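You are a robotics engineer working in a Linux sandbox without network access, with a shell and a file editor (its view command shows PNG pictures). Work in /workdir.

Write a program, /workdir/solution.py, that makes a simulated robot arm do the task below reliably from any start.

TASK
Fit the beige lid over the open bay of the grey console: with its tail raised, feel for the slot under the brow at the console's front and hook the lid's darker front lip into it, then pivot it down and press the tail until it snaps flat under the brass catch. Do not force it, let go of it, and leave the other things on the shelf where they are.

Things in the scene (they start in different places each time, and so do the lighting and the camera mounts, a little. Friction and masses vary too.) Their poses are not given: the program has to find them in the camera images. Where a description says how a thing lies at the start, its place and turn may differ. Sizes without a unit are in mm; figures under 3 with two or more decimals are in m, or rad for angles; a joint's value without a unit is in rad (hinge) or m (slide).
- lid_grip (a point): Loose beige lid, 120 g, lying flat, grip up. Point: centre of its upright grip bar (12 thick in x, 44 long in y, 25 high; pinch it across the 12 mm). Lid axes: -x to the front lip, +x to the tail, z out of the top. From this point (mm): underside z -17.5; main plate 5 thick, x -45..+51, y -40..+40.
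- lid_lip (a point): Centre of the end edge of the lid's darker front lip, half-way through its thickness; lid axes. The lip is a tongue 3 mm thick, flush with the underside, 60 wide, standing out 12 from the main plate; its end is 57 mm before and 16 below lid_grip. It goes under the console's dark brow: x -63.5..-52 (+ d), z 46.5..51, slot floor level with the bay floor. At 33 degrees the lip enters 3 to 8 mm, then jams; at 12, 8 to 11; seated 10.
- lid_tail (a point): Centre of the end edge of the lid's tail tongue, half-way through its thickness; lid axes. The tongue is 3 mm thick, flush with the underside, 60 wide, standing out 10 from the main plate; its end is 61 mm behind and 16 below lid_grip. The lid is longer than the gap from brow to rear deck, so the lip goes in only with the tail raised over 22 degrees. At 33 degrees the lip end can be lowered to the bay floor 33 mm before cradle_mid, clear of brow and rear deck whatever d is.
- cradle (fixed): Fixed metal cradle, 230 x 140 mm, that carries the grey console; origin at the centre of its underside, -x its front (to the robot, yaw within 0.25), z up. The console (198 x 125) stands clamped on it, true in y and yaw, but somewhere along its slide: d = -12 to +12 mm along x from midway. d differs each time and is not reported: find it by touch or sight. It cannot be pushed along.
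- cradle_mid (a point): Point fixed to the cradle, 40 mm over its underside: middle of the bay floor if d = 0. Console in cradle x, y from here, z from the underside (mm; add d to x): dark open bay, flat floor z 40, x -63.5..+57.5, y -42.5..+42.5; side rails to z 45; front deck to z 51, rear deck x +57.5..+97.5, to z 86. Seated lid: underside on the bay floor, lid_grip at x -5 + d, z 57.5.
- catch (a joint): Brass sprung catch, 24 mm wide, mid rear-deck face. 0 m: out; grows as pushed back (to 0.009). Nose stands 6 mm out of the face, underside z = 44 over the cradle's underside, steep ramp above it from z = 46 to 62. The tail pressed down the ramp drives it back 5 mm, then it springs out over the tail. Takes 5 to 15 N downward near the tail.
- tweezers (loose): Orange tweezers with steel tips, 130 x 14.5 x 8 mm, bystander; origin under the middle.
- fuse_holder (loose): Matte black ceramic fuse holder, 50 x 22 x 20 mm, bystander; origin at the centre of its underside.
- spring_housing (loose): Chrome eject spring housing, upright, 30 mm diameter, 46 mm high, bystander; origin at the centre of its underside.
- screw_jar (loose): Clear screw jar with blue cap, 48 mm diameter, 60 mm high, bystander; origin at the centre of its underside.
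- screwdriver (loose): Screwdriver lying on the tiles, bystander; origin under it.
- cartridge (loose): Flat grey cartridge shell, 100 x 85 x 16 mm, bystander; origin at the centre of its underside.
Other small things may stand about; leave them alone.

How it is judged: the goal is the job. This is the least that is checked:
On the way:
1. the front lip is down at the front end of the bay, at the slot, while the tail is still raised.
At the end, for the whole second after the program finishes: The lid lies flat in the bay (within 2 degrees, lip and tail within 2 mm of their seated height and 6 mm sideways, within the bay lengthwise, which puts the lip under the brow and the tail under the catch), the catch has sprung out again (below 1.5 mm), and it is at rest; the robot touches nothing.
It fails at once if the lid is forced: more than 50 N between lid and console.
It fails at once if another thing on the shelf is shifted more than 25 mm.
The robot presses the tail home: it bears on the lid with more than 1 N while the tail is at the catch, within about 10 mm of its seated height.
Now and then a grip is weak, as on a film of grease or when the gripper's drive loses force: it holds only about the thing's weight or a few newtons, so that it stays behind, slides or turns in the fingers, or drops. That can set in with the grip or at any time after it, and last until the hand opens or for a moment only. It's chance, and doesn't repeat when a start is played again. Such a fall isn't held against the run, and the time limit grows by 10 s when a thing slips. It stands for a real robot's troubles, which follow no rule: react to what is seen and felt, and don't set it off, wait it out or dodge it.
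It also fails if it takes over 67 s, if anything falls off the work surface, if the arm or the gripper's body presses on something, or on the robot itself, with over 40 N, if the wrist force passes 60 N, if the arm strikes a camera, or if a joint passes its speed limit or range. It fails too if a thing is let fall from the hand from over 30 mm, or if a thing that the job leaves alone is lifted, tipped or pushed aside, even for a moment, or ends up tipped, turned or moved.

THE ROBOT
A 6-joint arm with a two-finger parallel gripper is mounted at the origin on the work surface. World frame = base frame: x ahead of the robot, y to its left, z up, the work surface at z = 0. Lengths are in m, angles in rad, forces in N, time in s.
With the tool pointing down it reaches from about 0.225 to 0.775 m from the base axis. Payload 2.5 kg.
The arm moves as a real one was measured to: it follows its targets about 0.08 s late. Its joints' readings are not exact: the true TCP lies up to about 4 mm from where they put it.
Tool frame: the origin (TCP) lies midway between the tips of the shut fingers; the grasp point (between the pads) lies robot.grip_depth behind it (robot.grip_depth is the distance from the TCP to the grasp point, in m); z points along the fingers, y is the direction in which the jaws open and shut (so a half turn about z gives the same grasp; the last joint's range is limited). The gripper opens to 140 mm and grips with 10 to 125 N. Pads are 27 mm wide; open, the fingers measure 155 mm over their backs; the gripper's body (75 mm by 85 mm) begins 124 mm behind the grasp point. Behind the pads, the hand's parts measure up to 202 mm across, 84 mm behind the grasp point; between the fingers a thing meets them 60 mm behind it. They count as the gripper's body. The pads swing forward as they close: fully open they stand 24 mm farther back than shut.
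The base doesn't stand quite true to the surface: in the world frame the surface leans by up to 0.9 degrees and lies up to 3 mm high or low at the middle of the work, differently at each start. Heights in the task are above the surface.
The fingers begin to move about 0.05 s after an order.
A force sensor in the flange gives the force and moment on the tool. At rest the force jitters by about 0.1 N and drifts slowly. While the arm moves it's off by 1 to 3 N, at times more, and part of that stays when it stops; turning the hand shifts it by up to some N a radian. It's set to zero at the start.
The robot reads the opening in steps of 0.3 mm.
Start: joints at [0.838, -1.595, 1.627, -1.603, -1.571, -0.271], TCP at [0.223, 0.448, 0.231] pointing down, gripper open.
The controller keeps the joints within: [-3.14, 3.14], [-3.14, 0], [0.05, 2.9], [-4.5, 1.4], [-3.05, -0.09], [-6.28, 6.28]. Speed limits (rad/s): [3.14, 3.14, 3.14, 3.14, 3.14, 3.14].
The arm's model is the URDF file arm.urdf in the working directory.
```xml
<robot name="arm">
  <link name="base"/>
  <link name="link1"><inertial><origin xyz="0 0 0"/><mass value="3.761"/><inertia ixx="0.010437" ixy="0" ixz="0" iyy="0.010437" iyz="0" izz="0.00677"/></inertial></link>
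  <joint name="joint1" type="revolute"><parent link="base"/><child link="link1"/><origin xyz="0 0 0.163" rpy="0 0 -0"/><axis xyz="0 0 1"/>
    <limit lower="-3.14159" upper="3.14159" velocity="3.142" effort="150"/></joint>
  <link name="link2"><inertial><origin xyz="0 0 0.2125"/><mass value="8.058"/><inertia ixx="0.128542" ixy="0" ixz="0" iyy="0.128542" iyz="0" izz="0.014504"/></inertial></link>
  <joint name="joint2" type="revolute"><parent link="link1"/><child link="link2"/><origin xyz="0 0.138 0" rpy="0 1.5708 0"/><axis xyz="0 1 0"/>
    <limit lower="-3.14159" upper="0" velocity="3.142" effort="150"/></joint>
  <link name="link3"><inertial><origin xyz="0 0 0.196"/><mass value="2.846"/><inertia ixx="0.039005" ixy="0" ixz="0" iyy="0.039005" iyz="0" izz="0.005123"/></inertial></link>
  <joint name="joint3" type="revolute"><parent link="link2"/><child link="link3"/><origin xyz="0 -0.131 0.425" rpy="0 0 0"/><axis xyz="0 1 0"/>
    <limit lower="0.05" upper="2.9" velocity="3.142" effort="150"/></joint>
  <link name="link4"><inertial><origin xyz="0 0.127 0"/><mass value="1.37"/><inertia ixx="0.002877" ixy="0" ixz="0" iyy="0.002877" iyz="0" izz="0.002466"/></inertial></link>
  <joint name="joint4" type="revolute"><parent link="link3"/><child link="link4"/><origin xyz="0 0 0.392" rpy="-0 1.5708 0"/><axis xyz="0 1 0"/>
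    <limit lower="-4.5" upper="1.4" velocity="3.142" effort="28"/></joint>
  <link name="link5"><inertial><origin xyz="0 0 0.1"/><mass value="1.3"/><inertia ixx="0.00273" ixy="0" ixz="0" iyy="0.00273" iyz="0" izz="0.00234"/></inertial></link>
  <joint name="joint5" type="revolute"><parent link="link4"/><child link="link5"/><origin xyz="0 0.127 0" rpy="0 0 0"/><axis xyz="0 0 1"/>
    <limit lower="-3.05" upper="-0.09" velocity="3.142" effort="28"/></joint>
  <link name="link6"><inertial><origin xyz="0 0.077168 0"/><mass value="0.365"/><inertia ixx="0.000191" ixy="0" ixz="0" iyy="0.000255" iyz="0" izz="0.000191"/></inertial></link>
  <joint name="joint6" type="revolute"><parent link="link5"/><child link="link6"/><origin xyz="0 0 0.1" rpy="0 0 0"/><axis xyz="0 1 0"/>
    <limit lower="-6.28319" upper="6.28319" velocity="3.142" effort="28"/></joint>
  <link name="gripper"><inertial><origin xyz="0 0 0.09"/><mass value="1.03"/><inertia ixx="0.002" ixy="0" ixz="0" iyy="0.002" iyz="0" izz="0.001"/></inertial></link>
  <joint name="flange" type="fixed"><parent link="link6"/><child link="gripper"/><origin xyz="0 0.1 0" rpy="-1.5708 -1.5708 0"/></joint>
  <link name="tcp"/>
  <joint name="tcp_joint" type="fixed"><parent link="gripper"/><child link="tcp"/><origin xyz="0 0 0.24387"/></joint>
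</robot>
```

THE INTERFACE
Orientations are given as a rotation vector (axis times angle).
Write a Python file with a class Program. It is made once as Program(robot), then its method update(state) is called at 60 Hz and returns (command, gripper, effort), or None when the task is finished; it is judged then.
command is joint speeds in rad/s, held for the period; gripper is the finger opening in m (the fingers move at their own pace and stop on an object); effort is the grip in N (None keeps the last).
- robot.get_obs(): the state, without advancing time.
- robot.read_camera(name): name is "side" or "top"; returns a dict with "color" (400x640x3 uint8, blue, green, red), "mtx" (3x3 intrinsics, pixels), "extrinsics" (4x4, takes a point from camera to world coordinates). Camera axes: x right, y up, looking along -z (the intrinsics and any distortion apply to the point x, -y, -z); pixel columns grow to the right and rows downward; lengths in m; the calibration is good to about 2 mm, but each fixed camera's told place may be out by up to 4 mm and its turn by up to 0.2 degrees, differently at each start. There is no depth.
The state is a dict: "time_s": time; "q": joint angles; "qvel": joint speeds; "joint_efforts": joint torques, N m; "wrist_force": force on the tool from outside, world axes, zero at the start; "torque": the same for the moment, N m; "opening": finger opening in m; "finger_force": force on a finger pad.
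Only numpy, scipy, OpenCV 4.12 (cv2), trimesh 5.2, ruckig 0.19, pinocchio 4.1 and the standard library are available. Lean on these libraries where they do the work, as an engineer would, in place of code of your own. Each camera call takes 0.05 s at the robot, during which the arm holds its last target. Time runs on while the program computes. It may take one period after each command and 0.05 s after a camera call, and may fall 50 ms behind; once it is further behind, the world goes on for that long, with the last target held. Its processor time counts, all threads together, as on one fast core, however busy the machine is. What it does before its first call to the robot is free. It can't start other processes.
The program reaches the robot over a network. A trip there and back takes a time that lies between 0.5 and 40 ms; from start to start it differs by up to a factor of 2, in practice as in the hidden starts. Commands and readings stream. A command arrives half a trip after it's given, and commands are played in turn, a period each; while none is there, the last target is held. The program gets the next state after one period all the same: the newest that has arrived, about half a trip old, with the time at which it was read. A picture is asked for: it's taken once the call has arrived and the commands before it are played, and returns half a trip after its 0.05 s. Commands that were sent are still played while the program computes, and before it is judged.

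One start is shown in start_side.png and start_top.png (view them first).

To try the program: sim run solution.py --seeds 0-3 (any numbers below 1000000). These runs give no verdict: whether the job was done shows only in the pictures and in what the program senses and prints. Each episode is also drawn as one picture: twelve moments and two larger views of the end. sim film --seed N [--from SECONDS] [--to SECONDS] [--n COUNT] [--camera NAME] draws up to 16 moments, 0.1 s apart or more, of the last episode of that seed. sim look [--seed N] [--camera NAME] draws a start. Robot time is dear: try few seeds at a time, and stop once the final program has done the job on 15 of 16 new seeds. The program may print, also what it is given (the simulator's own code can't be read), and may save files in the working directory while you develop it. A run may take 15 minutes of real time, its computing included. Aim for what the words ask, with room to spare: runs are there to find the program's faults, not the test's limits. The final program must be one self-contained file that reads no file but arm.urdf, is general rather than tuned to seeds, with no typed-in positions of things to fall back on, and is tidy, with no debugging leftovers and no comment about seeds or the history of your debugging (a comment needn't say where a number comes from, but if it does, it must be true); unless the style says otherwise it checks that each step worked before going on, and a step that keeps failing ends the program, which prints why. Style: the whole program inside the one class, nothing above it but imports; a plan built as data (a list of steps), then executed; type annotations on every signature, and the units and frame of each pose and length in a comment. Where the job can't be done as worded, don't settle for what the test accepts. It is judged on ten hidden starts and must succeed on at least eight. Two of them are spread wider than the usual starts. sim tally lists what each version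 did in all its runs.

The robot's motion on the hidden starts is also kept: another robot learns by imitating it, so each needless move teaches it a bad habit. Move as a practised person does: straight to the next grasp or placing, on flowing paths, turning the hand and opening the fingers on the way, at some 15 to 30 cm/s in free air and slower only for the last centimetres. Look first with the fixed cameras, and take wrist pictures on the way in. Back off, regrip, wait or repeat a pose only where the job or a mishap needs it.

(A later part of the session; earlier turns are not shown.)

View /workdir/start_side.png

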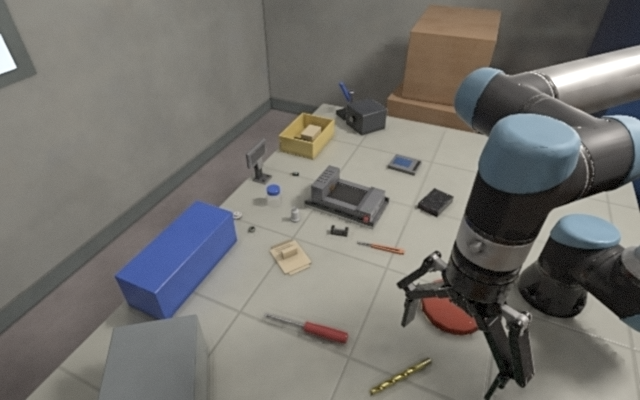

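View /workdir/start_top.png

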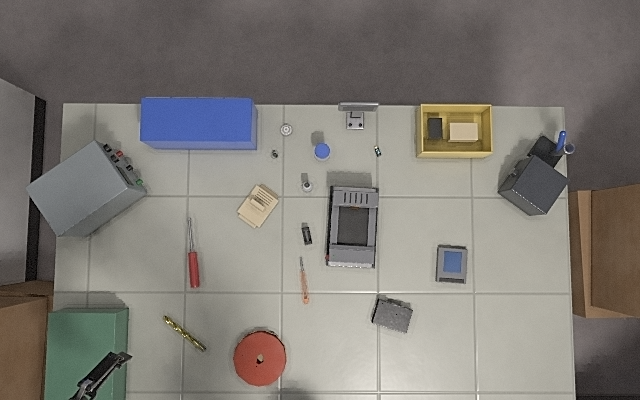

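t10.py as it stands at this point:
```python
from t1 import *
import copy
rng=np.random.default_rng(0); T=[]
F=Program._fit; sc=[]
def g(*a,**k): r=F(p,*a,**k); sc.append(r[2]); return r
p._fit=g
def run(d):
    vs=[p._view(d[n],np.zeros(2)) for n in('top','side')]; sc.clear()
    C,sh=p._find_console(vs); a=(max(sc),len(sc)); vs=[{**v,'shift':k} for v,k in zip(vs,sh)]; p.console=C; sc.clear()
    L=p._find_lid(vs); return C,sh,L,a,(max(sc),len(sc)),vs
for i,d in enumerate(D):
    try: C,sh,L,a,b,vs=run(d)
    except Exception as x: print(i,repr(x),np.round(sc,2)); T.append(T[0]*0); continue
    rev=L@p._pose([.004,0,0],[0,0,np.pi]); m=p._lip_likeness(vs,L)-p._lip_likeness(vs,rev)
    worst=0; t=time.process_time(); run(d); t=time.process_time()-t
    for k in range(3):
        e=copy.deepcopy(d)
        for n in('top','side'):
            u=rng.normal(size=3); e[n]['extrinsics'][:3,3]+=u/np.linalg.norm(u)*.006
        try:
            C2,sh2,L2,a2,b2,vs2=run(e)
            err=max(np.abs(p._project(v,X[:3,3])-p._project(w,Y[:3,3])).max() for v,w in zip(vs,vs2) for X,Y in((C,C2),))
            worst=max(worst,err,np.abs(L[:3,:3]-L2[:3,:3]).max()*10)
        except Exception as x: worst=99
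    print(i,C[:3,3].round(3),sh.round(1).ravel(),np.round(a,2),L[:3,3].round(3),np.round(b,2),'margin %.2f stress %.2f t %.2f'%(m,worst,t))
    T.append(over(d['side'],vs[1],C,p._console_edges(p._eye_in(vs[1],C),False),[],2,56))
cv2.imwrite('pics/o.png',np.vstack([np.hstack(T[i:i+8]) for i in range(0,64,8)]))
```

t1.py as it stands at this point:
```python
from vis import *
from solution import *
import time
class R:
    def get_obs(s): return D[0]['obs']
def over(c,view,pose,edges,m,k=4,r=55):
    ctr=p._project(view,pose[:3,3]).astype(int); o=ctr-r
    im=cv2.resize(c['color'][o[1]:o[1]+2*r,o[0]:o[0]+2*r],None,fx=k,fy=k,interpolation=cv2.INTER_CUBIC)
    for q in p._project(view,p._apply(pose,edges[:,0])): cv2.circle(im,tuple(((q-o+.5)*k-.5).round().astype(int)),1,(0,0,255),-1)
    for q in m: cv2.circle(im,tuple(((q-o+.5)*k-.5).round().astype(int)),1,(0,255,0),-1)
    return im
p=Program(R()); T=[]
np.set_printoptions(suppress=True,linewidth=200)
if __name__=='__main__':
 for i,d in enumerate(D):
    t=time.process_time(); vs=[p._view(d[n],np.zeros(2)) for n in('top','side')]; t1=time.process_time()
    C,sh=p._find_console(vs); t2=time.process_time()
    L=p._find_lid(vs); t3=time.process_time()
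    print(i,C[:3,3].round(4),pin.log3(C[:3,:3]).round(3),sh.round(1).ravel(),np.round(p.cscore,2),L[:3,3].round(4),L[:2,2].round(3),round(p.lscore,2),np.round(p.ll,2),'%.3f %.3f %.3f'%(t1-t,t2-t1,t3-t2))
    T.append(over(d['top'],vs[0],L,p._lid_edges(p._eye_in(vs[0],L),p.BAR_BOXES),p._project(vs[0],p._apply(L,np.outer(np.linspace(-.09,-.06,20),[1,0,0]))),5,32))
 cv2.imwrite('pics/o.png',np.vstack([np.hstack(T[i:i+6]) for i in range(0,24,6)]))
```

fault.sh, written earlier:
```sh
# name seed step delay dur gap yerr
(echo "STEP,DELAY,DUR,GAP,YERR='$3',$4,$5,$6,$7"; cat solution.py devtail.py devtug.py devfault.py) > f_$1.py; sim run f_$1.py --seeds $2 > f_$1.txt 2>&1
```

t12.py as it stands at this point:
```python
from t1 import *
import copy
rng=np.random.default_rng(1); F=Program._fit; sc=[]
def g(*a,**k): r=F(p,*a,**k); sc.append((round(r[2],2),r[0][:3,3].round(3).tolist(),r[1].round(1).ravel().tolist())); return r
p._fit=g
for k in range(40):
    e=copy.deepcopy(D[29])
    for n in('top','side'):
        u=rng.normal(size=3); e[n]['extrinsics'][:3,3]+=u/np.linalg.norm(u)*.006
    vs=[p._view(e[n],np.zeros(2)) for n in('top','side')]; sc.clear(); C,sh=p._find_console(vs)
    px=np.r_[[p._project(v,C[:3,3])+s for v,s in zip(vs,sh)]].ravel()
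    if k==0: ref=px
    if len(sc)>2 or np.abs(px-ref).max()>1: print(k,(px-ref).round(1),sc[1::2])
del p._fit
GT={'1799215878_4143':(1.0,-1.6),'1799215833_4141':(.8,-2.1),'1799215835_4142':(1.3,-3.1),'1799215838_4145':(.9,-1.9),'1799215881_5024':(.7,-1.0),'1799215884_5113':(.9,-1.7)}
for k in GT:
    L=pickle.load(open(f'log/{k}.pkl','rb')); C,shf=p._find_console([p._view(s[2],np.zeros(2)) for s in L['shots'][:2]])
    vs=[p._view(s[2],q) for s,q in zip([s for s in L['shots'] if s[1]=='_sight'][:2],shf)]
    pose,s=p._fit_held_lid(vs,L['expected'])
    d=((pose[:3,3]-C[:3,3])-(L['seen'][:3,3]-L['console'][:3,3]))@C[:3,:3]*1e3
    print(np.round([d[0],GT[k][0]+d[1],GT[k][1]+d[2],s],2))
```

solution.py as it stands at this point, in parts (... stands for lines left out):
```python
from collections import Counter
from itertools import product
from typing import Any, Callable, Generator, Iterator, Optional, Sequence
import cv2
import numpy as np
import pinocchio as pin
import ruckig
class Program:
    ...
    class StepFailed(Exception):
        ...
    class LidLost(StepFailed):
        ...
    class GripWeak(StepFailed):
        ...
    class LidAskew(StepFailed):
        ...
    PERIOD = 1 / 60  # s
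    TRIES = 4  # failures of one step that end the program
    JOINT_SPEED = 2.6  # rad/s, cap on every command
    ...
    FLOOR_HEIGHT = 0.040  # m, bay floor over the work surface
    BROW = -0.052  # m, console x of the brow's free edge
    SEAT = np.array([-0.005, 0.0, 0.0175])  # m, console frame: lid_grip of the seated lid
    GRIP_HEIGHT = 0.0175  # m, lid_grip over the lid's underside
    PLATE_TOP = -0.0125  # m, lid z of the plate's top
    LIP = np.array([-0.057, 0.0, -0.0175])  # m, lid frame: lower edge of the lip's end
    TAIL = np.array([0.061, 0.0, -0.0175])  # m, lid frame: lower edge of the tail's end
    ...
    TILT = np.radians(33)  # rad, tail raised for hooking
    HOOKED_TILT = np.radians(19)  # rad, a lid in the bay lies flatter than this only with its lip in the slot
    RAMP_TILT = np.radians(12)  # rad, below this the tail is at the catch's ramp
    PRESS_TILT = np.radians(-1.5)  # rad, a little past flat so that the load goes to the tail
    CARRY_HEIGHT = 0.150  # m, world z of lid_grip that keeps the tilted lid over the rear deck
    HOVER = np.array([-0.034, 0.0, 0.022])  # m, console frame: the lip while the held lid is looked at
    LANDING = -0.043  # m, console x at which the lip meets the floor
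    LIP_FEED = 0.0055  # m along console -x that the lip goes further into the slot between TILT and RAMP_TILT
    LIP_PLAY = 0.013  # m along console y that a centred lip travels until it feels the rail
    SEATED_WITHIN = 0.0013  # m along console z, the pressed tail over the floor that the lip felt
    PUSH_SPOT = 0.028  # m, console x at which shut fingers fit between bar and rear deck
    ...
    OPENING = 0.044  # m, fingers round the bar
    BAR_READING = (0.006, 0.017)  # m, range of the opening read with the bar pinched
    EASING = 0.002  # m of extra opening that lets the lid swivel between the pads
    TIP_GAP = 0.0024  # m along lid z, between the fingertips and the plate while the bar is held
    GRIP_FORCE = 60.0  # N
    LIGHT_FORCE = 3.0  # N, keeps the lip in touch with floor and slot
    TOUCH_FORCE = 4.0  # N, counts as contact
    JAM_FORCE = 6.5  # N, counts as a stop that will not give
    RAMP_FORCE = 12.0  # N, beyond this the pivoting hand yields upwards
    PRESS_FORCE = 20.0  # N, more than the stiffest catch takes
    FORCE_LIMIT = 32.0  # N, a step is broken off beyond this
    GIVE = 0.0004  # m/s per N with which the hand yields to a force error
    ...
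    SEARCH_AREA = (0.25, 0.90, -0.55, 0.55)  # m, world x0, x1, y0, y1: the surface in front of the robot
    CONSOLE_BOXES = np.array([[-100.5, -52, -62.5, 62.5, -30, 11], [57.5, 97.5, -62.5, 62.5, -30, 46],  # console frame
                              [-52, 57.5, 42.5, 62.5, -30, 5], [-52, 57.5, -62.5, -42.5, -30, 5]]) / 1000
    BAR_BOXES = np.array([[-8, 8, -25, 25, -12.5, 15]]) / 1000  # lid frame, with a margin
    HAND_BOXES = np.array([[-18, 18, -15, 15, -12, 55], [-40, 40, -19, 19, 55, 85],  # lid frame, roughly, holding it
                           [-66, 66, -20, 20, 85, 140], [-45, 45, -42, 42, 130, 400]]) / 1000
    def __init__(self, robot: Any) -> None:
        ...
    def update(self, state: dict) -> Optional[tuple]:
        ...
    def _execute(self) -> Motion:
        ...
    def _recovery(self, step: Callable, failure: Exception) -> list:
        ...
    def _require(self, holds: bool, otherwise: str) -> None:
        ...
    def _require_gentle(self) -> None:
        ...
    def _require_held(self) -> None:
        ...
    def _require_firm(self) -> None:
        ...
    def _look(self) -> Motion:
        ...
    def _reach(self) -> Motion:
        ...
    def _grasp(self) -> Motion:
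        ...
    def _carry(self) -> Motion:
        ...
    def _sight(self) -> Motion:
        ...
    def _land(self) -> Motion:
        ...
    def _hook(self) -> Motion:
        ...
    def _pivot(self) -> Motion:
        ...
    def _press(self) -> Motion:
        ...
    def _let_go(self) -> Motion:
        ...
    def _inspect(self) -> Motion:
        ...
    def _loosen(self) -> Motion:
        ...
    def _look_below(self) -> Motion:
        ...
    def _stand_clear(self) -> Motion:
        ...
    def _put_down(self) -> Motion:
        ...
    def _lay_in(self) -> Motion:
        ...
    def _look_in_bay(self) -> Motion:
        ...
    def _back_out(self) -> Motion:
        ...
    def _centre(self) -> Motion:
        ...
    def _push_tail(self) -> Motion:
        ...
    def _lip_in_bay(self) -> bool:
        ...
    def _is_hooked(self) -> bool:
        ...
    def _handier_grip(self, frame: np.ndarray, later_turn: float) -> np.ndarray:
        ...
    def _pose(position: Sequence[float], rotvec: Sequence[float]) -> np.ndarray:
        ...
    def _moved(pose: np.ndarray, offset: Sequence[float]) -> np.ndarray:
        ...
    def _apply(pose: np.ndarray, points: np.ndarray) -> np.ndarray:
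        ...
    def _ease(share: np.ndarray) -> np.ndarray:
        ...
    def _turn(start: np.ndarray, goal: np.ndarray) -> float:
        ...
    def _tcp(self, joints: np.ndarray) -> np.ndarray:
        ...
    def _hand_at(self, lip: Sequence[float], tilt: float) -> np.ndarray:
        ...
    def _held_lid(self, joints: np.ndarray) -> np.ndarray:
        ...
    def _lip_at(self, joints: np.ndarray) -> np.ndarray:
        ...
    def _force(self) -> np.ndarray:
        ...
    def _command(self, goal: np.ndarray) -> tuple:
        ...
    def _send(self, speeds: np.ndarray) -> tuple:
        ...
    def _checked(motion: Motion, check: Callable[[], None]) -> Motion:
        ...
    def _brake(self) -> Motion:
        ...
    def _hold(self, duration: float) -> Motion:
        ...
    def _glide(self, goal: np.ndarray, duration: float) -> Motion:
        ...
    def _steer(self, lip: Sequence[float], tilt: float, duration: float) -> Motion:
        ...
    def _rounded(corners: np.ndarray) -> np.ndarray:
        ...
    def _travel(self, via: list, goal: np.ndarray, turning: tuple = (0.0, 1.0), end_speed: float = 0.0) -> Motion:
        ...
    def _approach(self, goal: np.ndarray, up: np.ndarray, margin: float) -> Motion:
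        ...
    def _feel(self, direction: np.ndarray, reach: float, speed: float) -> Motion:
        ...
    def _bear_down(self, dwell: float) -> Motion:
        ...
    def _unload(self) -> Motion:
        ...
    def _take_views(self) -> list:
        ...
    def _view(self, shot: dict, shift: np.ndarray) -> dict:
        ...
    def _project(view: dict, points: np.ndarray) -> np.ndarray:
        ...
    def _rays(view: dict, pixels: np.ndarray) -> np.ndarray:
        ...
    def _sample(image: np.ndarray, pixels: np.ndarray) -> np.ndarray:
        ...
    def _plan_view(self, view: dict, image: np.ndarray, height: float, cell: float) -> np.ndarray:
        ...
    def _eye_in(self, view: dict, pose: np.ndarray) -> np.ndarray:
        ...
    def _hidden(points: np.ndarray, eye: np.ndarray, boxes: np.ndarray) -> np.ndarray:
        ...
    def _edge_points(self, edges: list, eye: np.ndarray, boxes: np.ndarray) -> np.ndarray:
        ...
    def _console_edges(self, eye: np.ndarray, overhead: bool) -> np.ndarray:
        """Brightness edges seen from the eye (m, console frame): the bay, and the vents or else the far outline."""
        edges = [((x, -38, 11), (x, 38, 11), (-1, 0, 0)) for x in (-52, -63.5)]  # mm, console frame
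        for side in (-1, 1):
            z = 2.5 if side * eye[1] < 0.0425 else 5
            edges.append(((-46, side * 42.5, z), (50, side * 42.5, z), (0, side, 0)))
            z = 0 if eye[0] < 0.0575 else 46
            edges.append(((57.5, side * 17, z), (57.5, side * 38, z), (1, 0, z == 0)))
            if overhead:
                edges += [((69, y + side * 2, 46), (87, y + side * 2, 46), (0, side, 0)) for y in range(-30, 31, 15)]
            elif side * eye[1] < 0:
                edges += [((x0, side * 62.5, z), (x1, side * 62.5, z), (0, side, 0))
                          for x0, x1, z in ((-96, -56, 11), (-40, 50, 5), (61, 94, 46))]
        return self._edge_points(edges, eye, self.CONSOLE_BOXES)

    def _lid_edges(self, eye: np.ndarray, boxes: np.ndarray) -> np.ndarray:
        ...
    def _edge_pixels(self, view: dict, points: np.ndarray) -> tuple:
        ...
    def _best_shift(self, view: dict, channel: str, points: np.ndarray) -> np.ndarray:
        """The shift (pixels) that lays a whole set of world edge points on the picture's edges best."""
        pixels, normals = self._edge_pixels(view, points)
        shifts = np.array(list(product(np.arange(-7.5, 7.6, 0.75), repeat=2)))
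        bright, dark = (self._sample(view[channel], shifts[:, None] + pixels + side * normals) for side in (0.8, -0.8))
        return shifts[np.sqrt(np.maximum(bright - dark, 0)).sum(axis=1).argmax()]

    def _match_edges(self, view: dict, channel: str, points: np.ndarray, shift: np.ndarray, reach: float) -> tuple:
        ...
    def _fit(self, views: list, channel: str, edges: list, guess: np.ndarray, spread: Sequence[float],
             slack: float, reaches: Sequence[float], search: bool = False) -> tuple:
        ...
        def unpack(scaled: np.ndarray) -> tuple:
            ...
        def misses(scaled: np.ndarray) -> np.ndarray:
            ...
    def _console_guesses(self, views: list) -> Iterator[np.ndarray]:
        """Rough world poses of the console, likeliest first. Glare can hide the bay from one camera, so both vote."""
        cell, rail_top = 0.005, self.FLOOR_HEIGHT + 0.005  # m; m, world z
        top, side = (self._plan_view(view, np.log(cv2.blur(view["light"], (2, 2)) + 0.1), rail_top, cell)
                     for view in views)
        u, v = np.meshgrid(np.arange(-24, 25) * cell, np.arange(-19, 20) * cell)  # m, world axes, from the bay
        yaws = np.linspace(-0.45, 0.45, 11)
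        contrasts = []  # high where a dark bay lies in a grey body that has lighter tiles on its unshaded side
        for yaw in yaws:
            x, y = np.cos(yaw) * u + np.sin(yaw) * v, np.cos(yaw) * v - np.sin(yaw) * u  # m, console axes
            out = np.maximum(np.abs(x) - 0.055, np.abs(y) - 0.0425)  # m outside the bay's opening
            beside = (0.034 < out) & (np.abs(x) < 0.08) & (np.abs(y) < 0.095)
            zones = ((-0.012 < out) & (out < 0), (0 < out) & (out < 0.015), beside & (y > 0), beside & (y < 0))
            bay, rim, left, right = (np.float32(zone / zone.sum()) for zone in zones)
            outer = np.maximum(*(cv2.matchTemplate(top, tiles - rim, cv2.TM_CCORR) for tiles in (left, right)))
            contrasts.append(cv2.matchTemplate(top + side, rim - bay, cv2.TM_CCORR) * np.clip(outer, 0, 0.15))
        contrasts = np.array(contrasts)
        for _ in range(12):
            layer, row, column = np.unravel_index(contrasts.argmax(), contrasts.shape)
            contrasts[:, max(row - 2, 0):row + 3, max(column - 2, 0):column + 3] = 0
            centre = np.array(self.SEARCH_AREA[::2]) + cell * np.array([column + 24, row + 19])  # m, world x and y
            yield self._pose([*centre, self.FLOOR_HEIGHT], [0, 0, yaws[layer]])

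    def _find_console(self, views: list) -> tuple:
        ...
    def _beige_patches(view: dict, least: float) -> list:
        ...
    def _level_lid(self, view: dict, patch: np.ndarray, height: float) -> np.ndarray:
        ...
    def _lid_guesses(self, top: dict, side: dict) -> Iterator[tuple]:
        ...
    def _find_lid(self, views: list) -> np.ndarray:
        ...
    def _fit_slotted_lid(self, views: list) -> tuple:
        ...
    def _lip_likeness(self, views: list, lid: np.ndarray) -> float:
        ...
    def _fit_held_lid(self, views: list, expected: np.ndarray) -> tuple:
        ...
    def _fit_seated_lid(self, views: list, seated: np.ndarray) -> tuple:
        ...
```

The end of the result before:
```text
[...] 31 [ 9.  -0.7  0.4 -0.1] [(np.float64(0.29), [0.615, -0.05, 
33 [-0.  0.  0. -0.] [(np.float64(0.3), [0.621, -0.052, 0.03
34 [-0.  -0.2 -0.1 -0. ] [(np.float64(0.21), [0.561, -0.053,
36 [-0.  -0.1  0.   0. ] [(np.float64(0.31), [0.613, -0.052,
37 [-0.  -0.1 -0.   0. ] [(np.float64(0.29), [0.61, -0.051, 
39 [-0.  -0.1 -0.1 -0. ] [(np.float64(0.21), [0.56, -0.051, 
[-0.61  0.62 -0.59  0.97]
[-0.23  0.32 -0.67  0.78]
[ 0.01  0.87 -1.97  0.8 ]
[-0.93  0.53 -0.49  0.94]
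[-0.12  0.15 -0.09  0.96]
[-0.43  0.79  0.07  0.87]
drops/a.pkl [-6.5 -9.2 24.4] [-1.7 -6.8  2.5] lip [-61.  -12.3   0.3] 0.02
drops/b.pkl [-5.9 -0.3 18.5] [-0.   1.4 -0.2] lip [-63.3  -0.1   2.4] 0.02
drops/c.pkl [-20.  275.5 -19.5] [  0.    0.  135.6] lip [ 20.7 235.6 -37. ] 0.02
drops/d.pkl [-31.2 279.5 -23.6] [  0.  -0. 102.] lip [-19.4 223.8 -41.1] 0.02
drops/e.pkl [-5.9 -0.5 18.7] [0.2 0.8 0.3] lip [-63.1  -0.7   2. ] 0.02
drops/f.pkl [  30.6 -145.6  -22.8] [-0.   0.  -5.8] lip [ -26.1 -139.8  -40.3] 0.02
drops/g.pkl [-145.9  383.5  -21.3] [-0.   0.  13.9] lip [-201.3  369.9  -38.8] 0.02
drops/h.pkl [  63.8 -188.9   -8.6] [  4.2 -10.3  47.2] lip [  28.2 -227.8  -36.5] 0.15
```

```bash
cd /workdir; sed -i 's/np.arange(-7.5, 7.6, 0.75)/np.arange(-13.0, 13.1)/' solution.py; python3 t10.py > t10.txt; awk '{print $1, $(NF-4), $(NF-2), $NF}' t10.txt| sort -k3 -n | tail -4; grep -e ^53 -e Fail t10.txt;  python3 t12.py | cut -c1-40 | grep -v '0\.  ' | tail -12
sed 's/D\[29\]/D[53]/; /^del p._fit/,$d; s/C,sh=p._find_console(vs)/\n    try: C,sh=p._find_console(vs)\n    except Exception: print("fail",sc[1::2]); continue/; s/sc.clear(); $/sc.clear()/' t12.py > t13.py; python3 t13.py | cut -c1-400 | grep -e fail -e '\[ *-\?[1-9][0-9]*\.[0-9 ] ' | head -5
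```

```text
14 0.76 0.17 0.11
42 0.60 0.18 0.09
4 0.90 0.21 0.10
53 0.70 3.72 0.21
53 [ 0.551 -0.113  0.042] [-0.3 -0.1  0.3 -0.7] [0.83 6.  ] [0.508 0.11  0.018] [0.88 1.  ] margin 0.70 stress 3.72 t 0.21
0 [0. 0. 0. 0.] [(np.float64(0.61), [0.6
1 [ 9.1 -0.5  0.4 -0.1] [(np.float64(0.2
[-0.61  0.62 -0.58  0.97]
[-0.24  0.33 -0.64  0.78]
[ 0.01  0.86 -1.99  0.8 ]
[-0.92  0.53 -0.5   0.94]
[-0.13  0.15 -0.08  0.96]
[-0.44  0.79  0.05  0.88]
```

```bash
cd /workdir; cat > t14.py <<'E'
from t1 import *
T=[]
for i in (29,53):
    d=D[i]; vs=[p._view(d[n],np.zeros(2)) for n in('top','side')]; C,sh=p._find_console(vs); vs=[{**v,'shift':k} for v,k in zip(vs,sh)]
    row=[]
    for n,v in zip(('top','side'),vs):
        e=p._console_edges(p._eye_in(v,C),n=='top'); row.append(over(d[n],v,C,e,[],4,57))
        px,nr=p._edge_pixels(v,p._apply(C,e)); S=np.array(list(product(np.arange(-13,13.1,.25),repeat=2)))
        b,k=(p._sample(v['light'],S[:,None]+px+s*nr) for s in(.8,-.8))
        for name,f in(('sqrt',np.sqrt(np.maximum(b-k,0))),('tanh',np.tanh((b-k)/.06))):
            m=f.sum(1); far=np.abs(S).max(1)>2.5; print(i,n,name,round(m[~far].max(),1),round(m[far].max(),1),S[far][m[far].argmax()])
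    T.append(np.hstack(row))
cv2.imwrite('pics/o.png',np.vstack(T))
E
python3 t14.py
```

View /workdir/pics/o.png

```text
29 top sqrt 68.8 53.0 [-0.25 -3.5 ]
29 top tanh 121.2 92.5 [-0.5  -3.25]
29 side sqrt 40.5 35.9 [-3.5  -1.25]
29 side tanh 104.6 93.1 [-3.5  -1.25]
53 top sqrt 72.9 55.2 [-1. -4.]
53 top tanh 135.3 98.6 [-1.25 -4.25]
53 side sqrt 43.8 40.7 [-3.5 -1. ]
53 side tanh 106.0 99.9 [-3.75 -1.  ]
```

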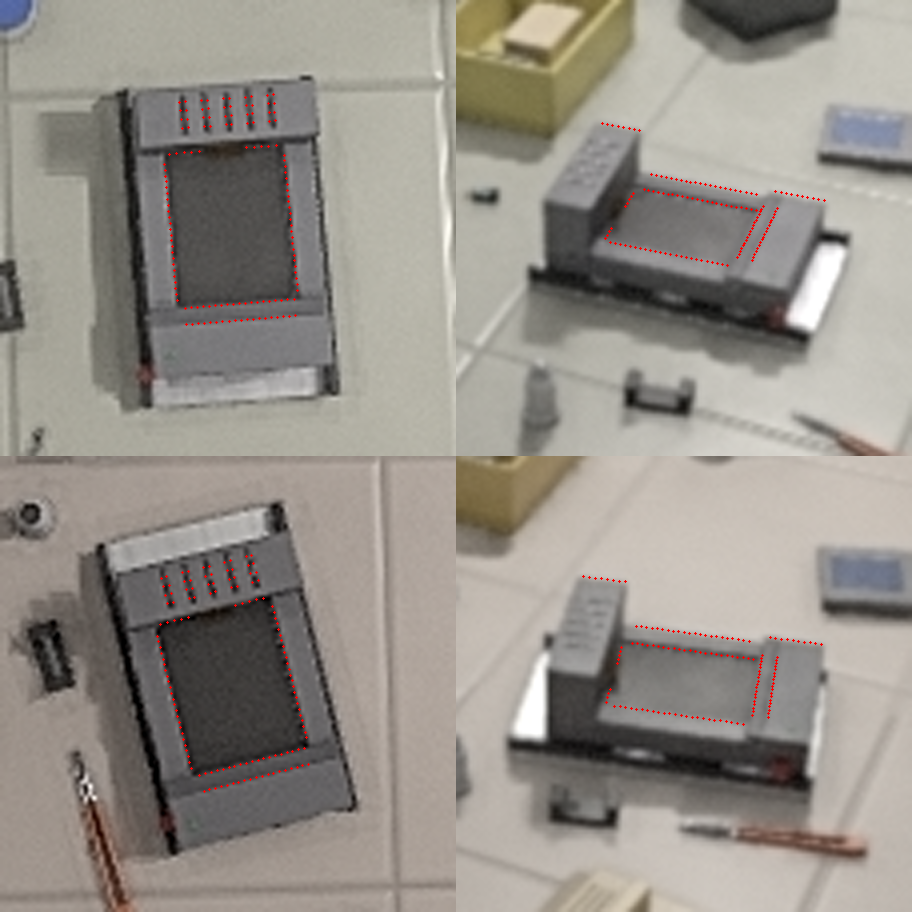

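```bash
cd /workdir; python3 - <<'E'
s=open('solution.py').read()
def rep(a,b):
    global s
    assert a in s,a
    s=s.replace(a,b)
rep("            contrasts.append(cv2.matchTemplate(top + side, rim - bay, cv2.TM_CCORR) * np.clip(outer, 0, 0.15))\n",
"            inner = np.maximum(*(cv2.matchTemplate(plan, rim - bay, cv2.TM_CCORR) for plan in (top + side, 1.5 * top)))\n            contrasts.append(inner * np.clip(outer, 0, 0.15))\n")
rep("        for side in (-1, 1):\n            z = 2.5","        if not overhead:\n            edges.append(((97.5, -58, 46), (97.5, 58, 46), (1, 0, 0)))\n        for side in (-1, 1):\n            z = 2.5")
open('solution.py','w').write(s)
E
python3 t10.py > t10.txt; awk '{print $1, $(NF-4), $(NF-2), $NF}' t10.txt| sort -k3 -n | tail -3; grep -o '\] \[0\.[0-9 ]* [ 0-9]*\. *\] \[' t10.txt | sort | head -4; grep -e Fail t10.txt;  python3 t12.py | cut -c1-40; python3 t13.py | cut -c1-60 | head; awk 'length>120{print FILENAME": "FNR}' solution.py
bash fault.sh d 21 _land 0.1 0.3 0 -0.004 & bash fault.sh g 24 _land 0.1 9 0.0116 0 & bash fault.sh a 32 none 0 0 0 0 & bash fault.sh b 53 _pivot 1.0 9 0.0118 0 & wait;  tail -n 30 f_[abdg].txt | grep -v -e drawn -e '1 run' -e printed
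```

```text
42 0.56 0.18 0.13
21 0.61 0.21 0.11
24 0.81 99.00 0.11
] [0.77 2.  ] [
] [0.78 2.  ] [
] [0.8 2. ] [
] [0.81 2.  ] [
9 [-0.  0.  0.  0.] [(np.float64(0.57), 
10 [-0.  -0.1  0.  -0. ] [(np.float64(0.
14 [-0.  -0.1  0.  -0. ] [(np.float64(0.
25 [-0.  -0.1  0.  -0. ] [(np.float64(0.
29 [-0.  -0.1  0.   0. ] [(np.float64(0.
[-0.39  0.69 -0.48  0.97]
[ 0.07  0.59 -0.41  0.78]
[ 0.23  1.1  -1.67  0.8 ]
[-0.72  0.8   0.02  0.96]
[0.15 0.3  0.08 0.93]
[-0.3   0.79  0.15  0.87]
==> f_a.txt <==
seed 32: ran (19.93 s)
  peaks (forces smoothed over 0.04 s; joint_speed as a share of its limit): {'wrist_N': 22.17, 'joint_speed': 0.7}
    lid in console [ 140.3 -461.2  -23.4] [ -0.    0.  165.6] 0
    held [3.  5.2 1.1] [ 1.9 -0.   0. ] 0.81
    h -0.4
    h -0.8
    seated [ 0.   0.  -0.3] [-0.   0.1  0. ] 0.78
    tug Fz [ -4.  -11.5]
    The lid is seated.
    _look@0.0 _reach@0.0 _grasp@4.2 _carry@4.8 _sight@8.5 _land@8.6 _hook@9.7 _pivot@11.0 _press@13.2 _let_go@13.8 _inspect@14.7 end@18.6
    log/1799217717_3524.pkl

==> f_b.txt <==
seed 53: ran (21.79 s)
  peaks (forces smoothed over 0.04 s; joint_speed as a share of its limit): {'wrist_N': 31.18, 'joint_speed': 0.41}
    lid in console [  8.3 225.9 -24.3] [  0.    0.  157.8] 0
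    held [ 0.7 -7.8  5.3] [ 2.2 -0.  -0. ] 0.61
    10.5 s: step 'pivot' failed: the fingers have lost their force
    h -6.9
    seated [ 0.  -1.4  1.2] [ 0.2  0.5 -0. ] 0.65
    tug Fz [-13.1 -26.5]
    The lid is seated.
    _look@0.0 _reach@0.0 _grasp@3.2 _carry@3.9 _sight@7.3 _land@7.4 _hook@8.2 _pivot@9.4 _brake@10.5 _lay_in@10.6 _let_go@12.1 _look_in_bay@13.0 _push_tail@13.1 _let_go@15.8 _inspect@16.6 end@20.5
    log/1799217722_3533.pkl

==> f_d.txt <==
seed 21: ran (27.32 s)
  peaks (forces smoothed over 0.04 s; joint_speed as a share of its limit): {'wrist_N': 20.23, 'joint_speed': 0.25}
    lid in console [  62.8 -569.3  -20.1] [  0.   -0.  -79.4] 0
    held [2.2 1.6 2.3] [ 0.2 -0.  -0. ] 0.84
    12.0 s: step 'pivot' failed: the lid is riding on a side rail
    held [2.2 1.5 2.4] [-0.4 -0.   0. ] 0.85
    h -1.3
    h -1.5
    seated [0.2 0.8 0. ] [ 0.2  1.2 -0. ] 0.81
    tug Fz [ -5.7 -12.2]
    The lid is seated.
    _look@0.0 _reach@0.0 _grasp@4.5 _carry@5.1 _sight@8.2 _land@8.3 _hook@9.3 _pivot@10.6 _brake@12.0 _back_out@12.1 _sight@14.1 _land@14.2 _centre@15.2 _hook@17.0 _pivot@18.3 _press@20.5 _let_go@21.2 _inspect@22.1 end@26.0
    log/1799217735_3527.pkl

==> f_g.txt <==
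seed 24: ran (19.72 s)
  peaks (forces smoothed over 0.04 s; joint_speed as a share of its limit): {'wrist_N': 20.78, 'joint_speed': 0.41}
    lid in console [ -23.9 -449.4  -27.1] [-0.  -0.  22.1] 0
    held [ 1.2  4.4 -0.2] [ 1.2 -0.   0. ] 0.81
    7.6 s: step 'land' failed: the fingers have lost their force
    h -0.3
    seated [ 0.  -0.6 -0.3] [ 0.1 -0.1  0. ] 0.62
    tug Fz [ -4.4 -12.2]
    The lid is seated.
    _look@0.0 _reach@0.0 _grasp@4.0 _carry@4.6 _sight@7.2 _land@7.4 _brake@7.6 _lay_in@7.6 _let_go@10.2 _look_in_bay@11.1 _push_tail@11.2 _let_go@13.7 _inspect@14.5 end@18.4
    log/1799217712_3530.pkl
```

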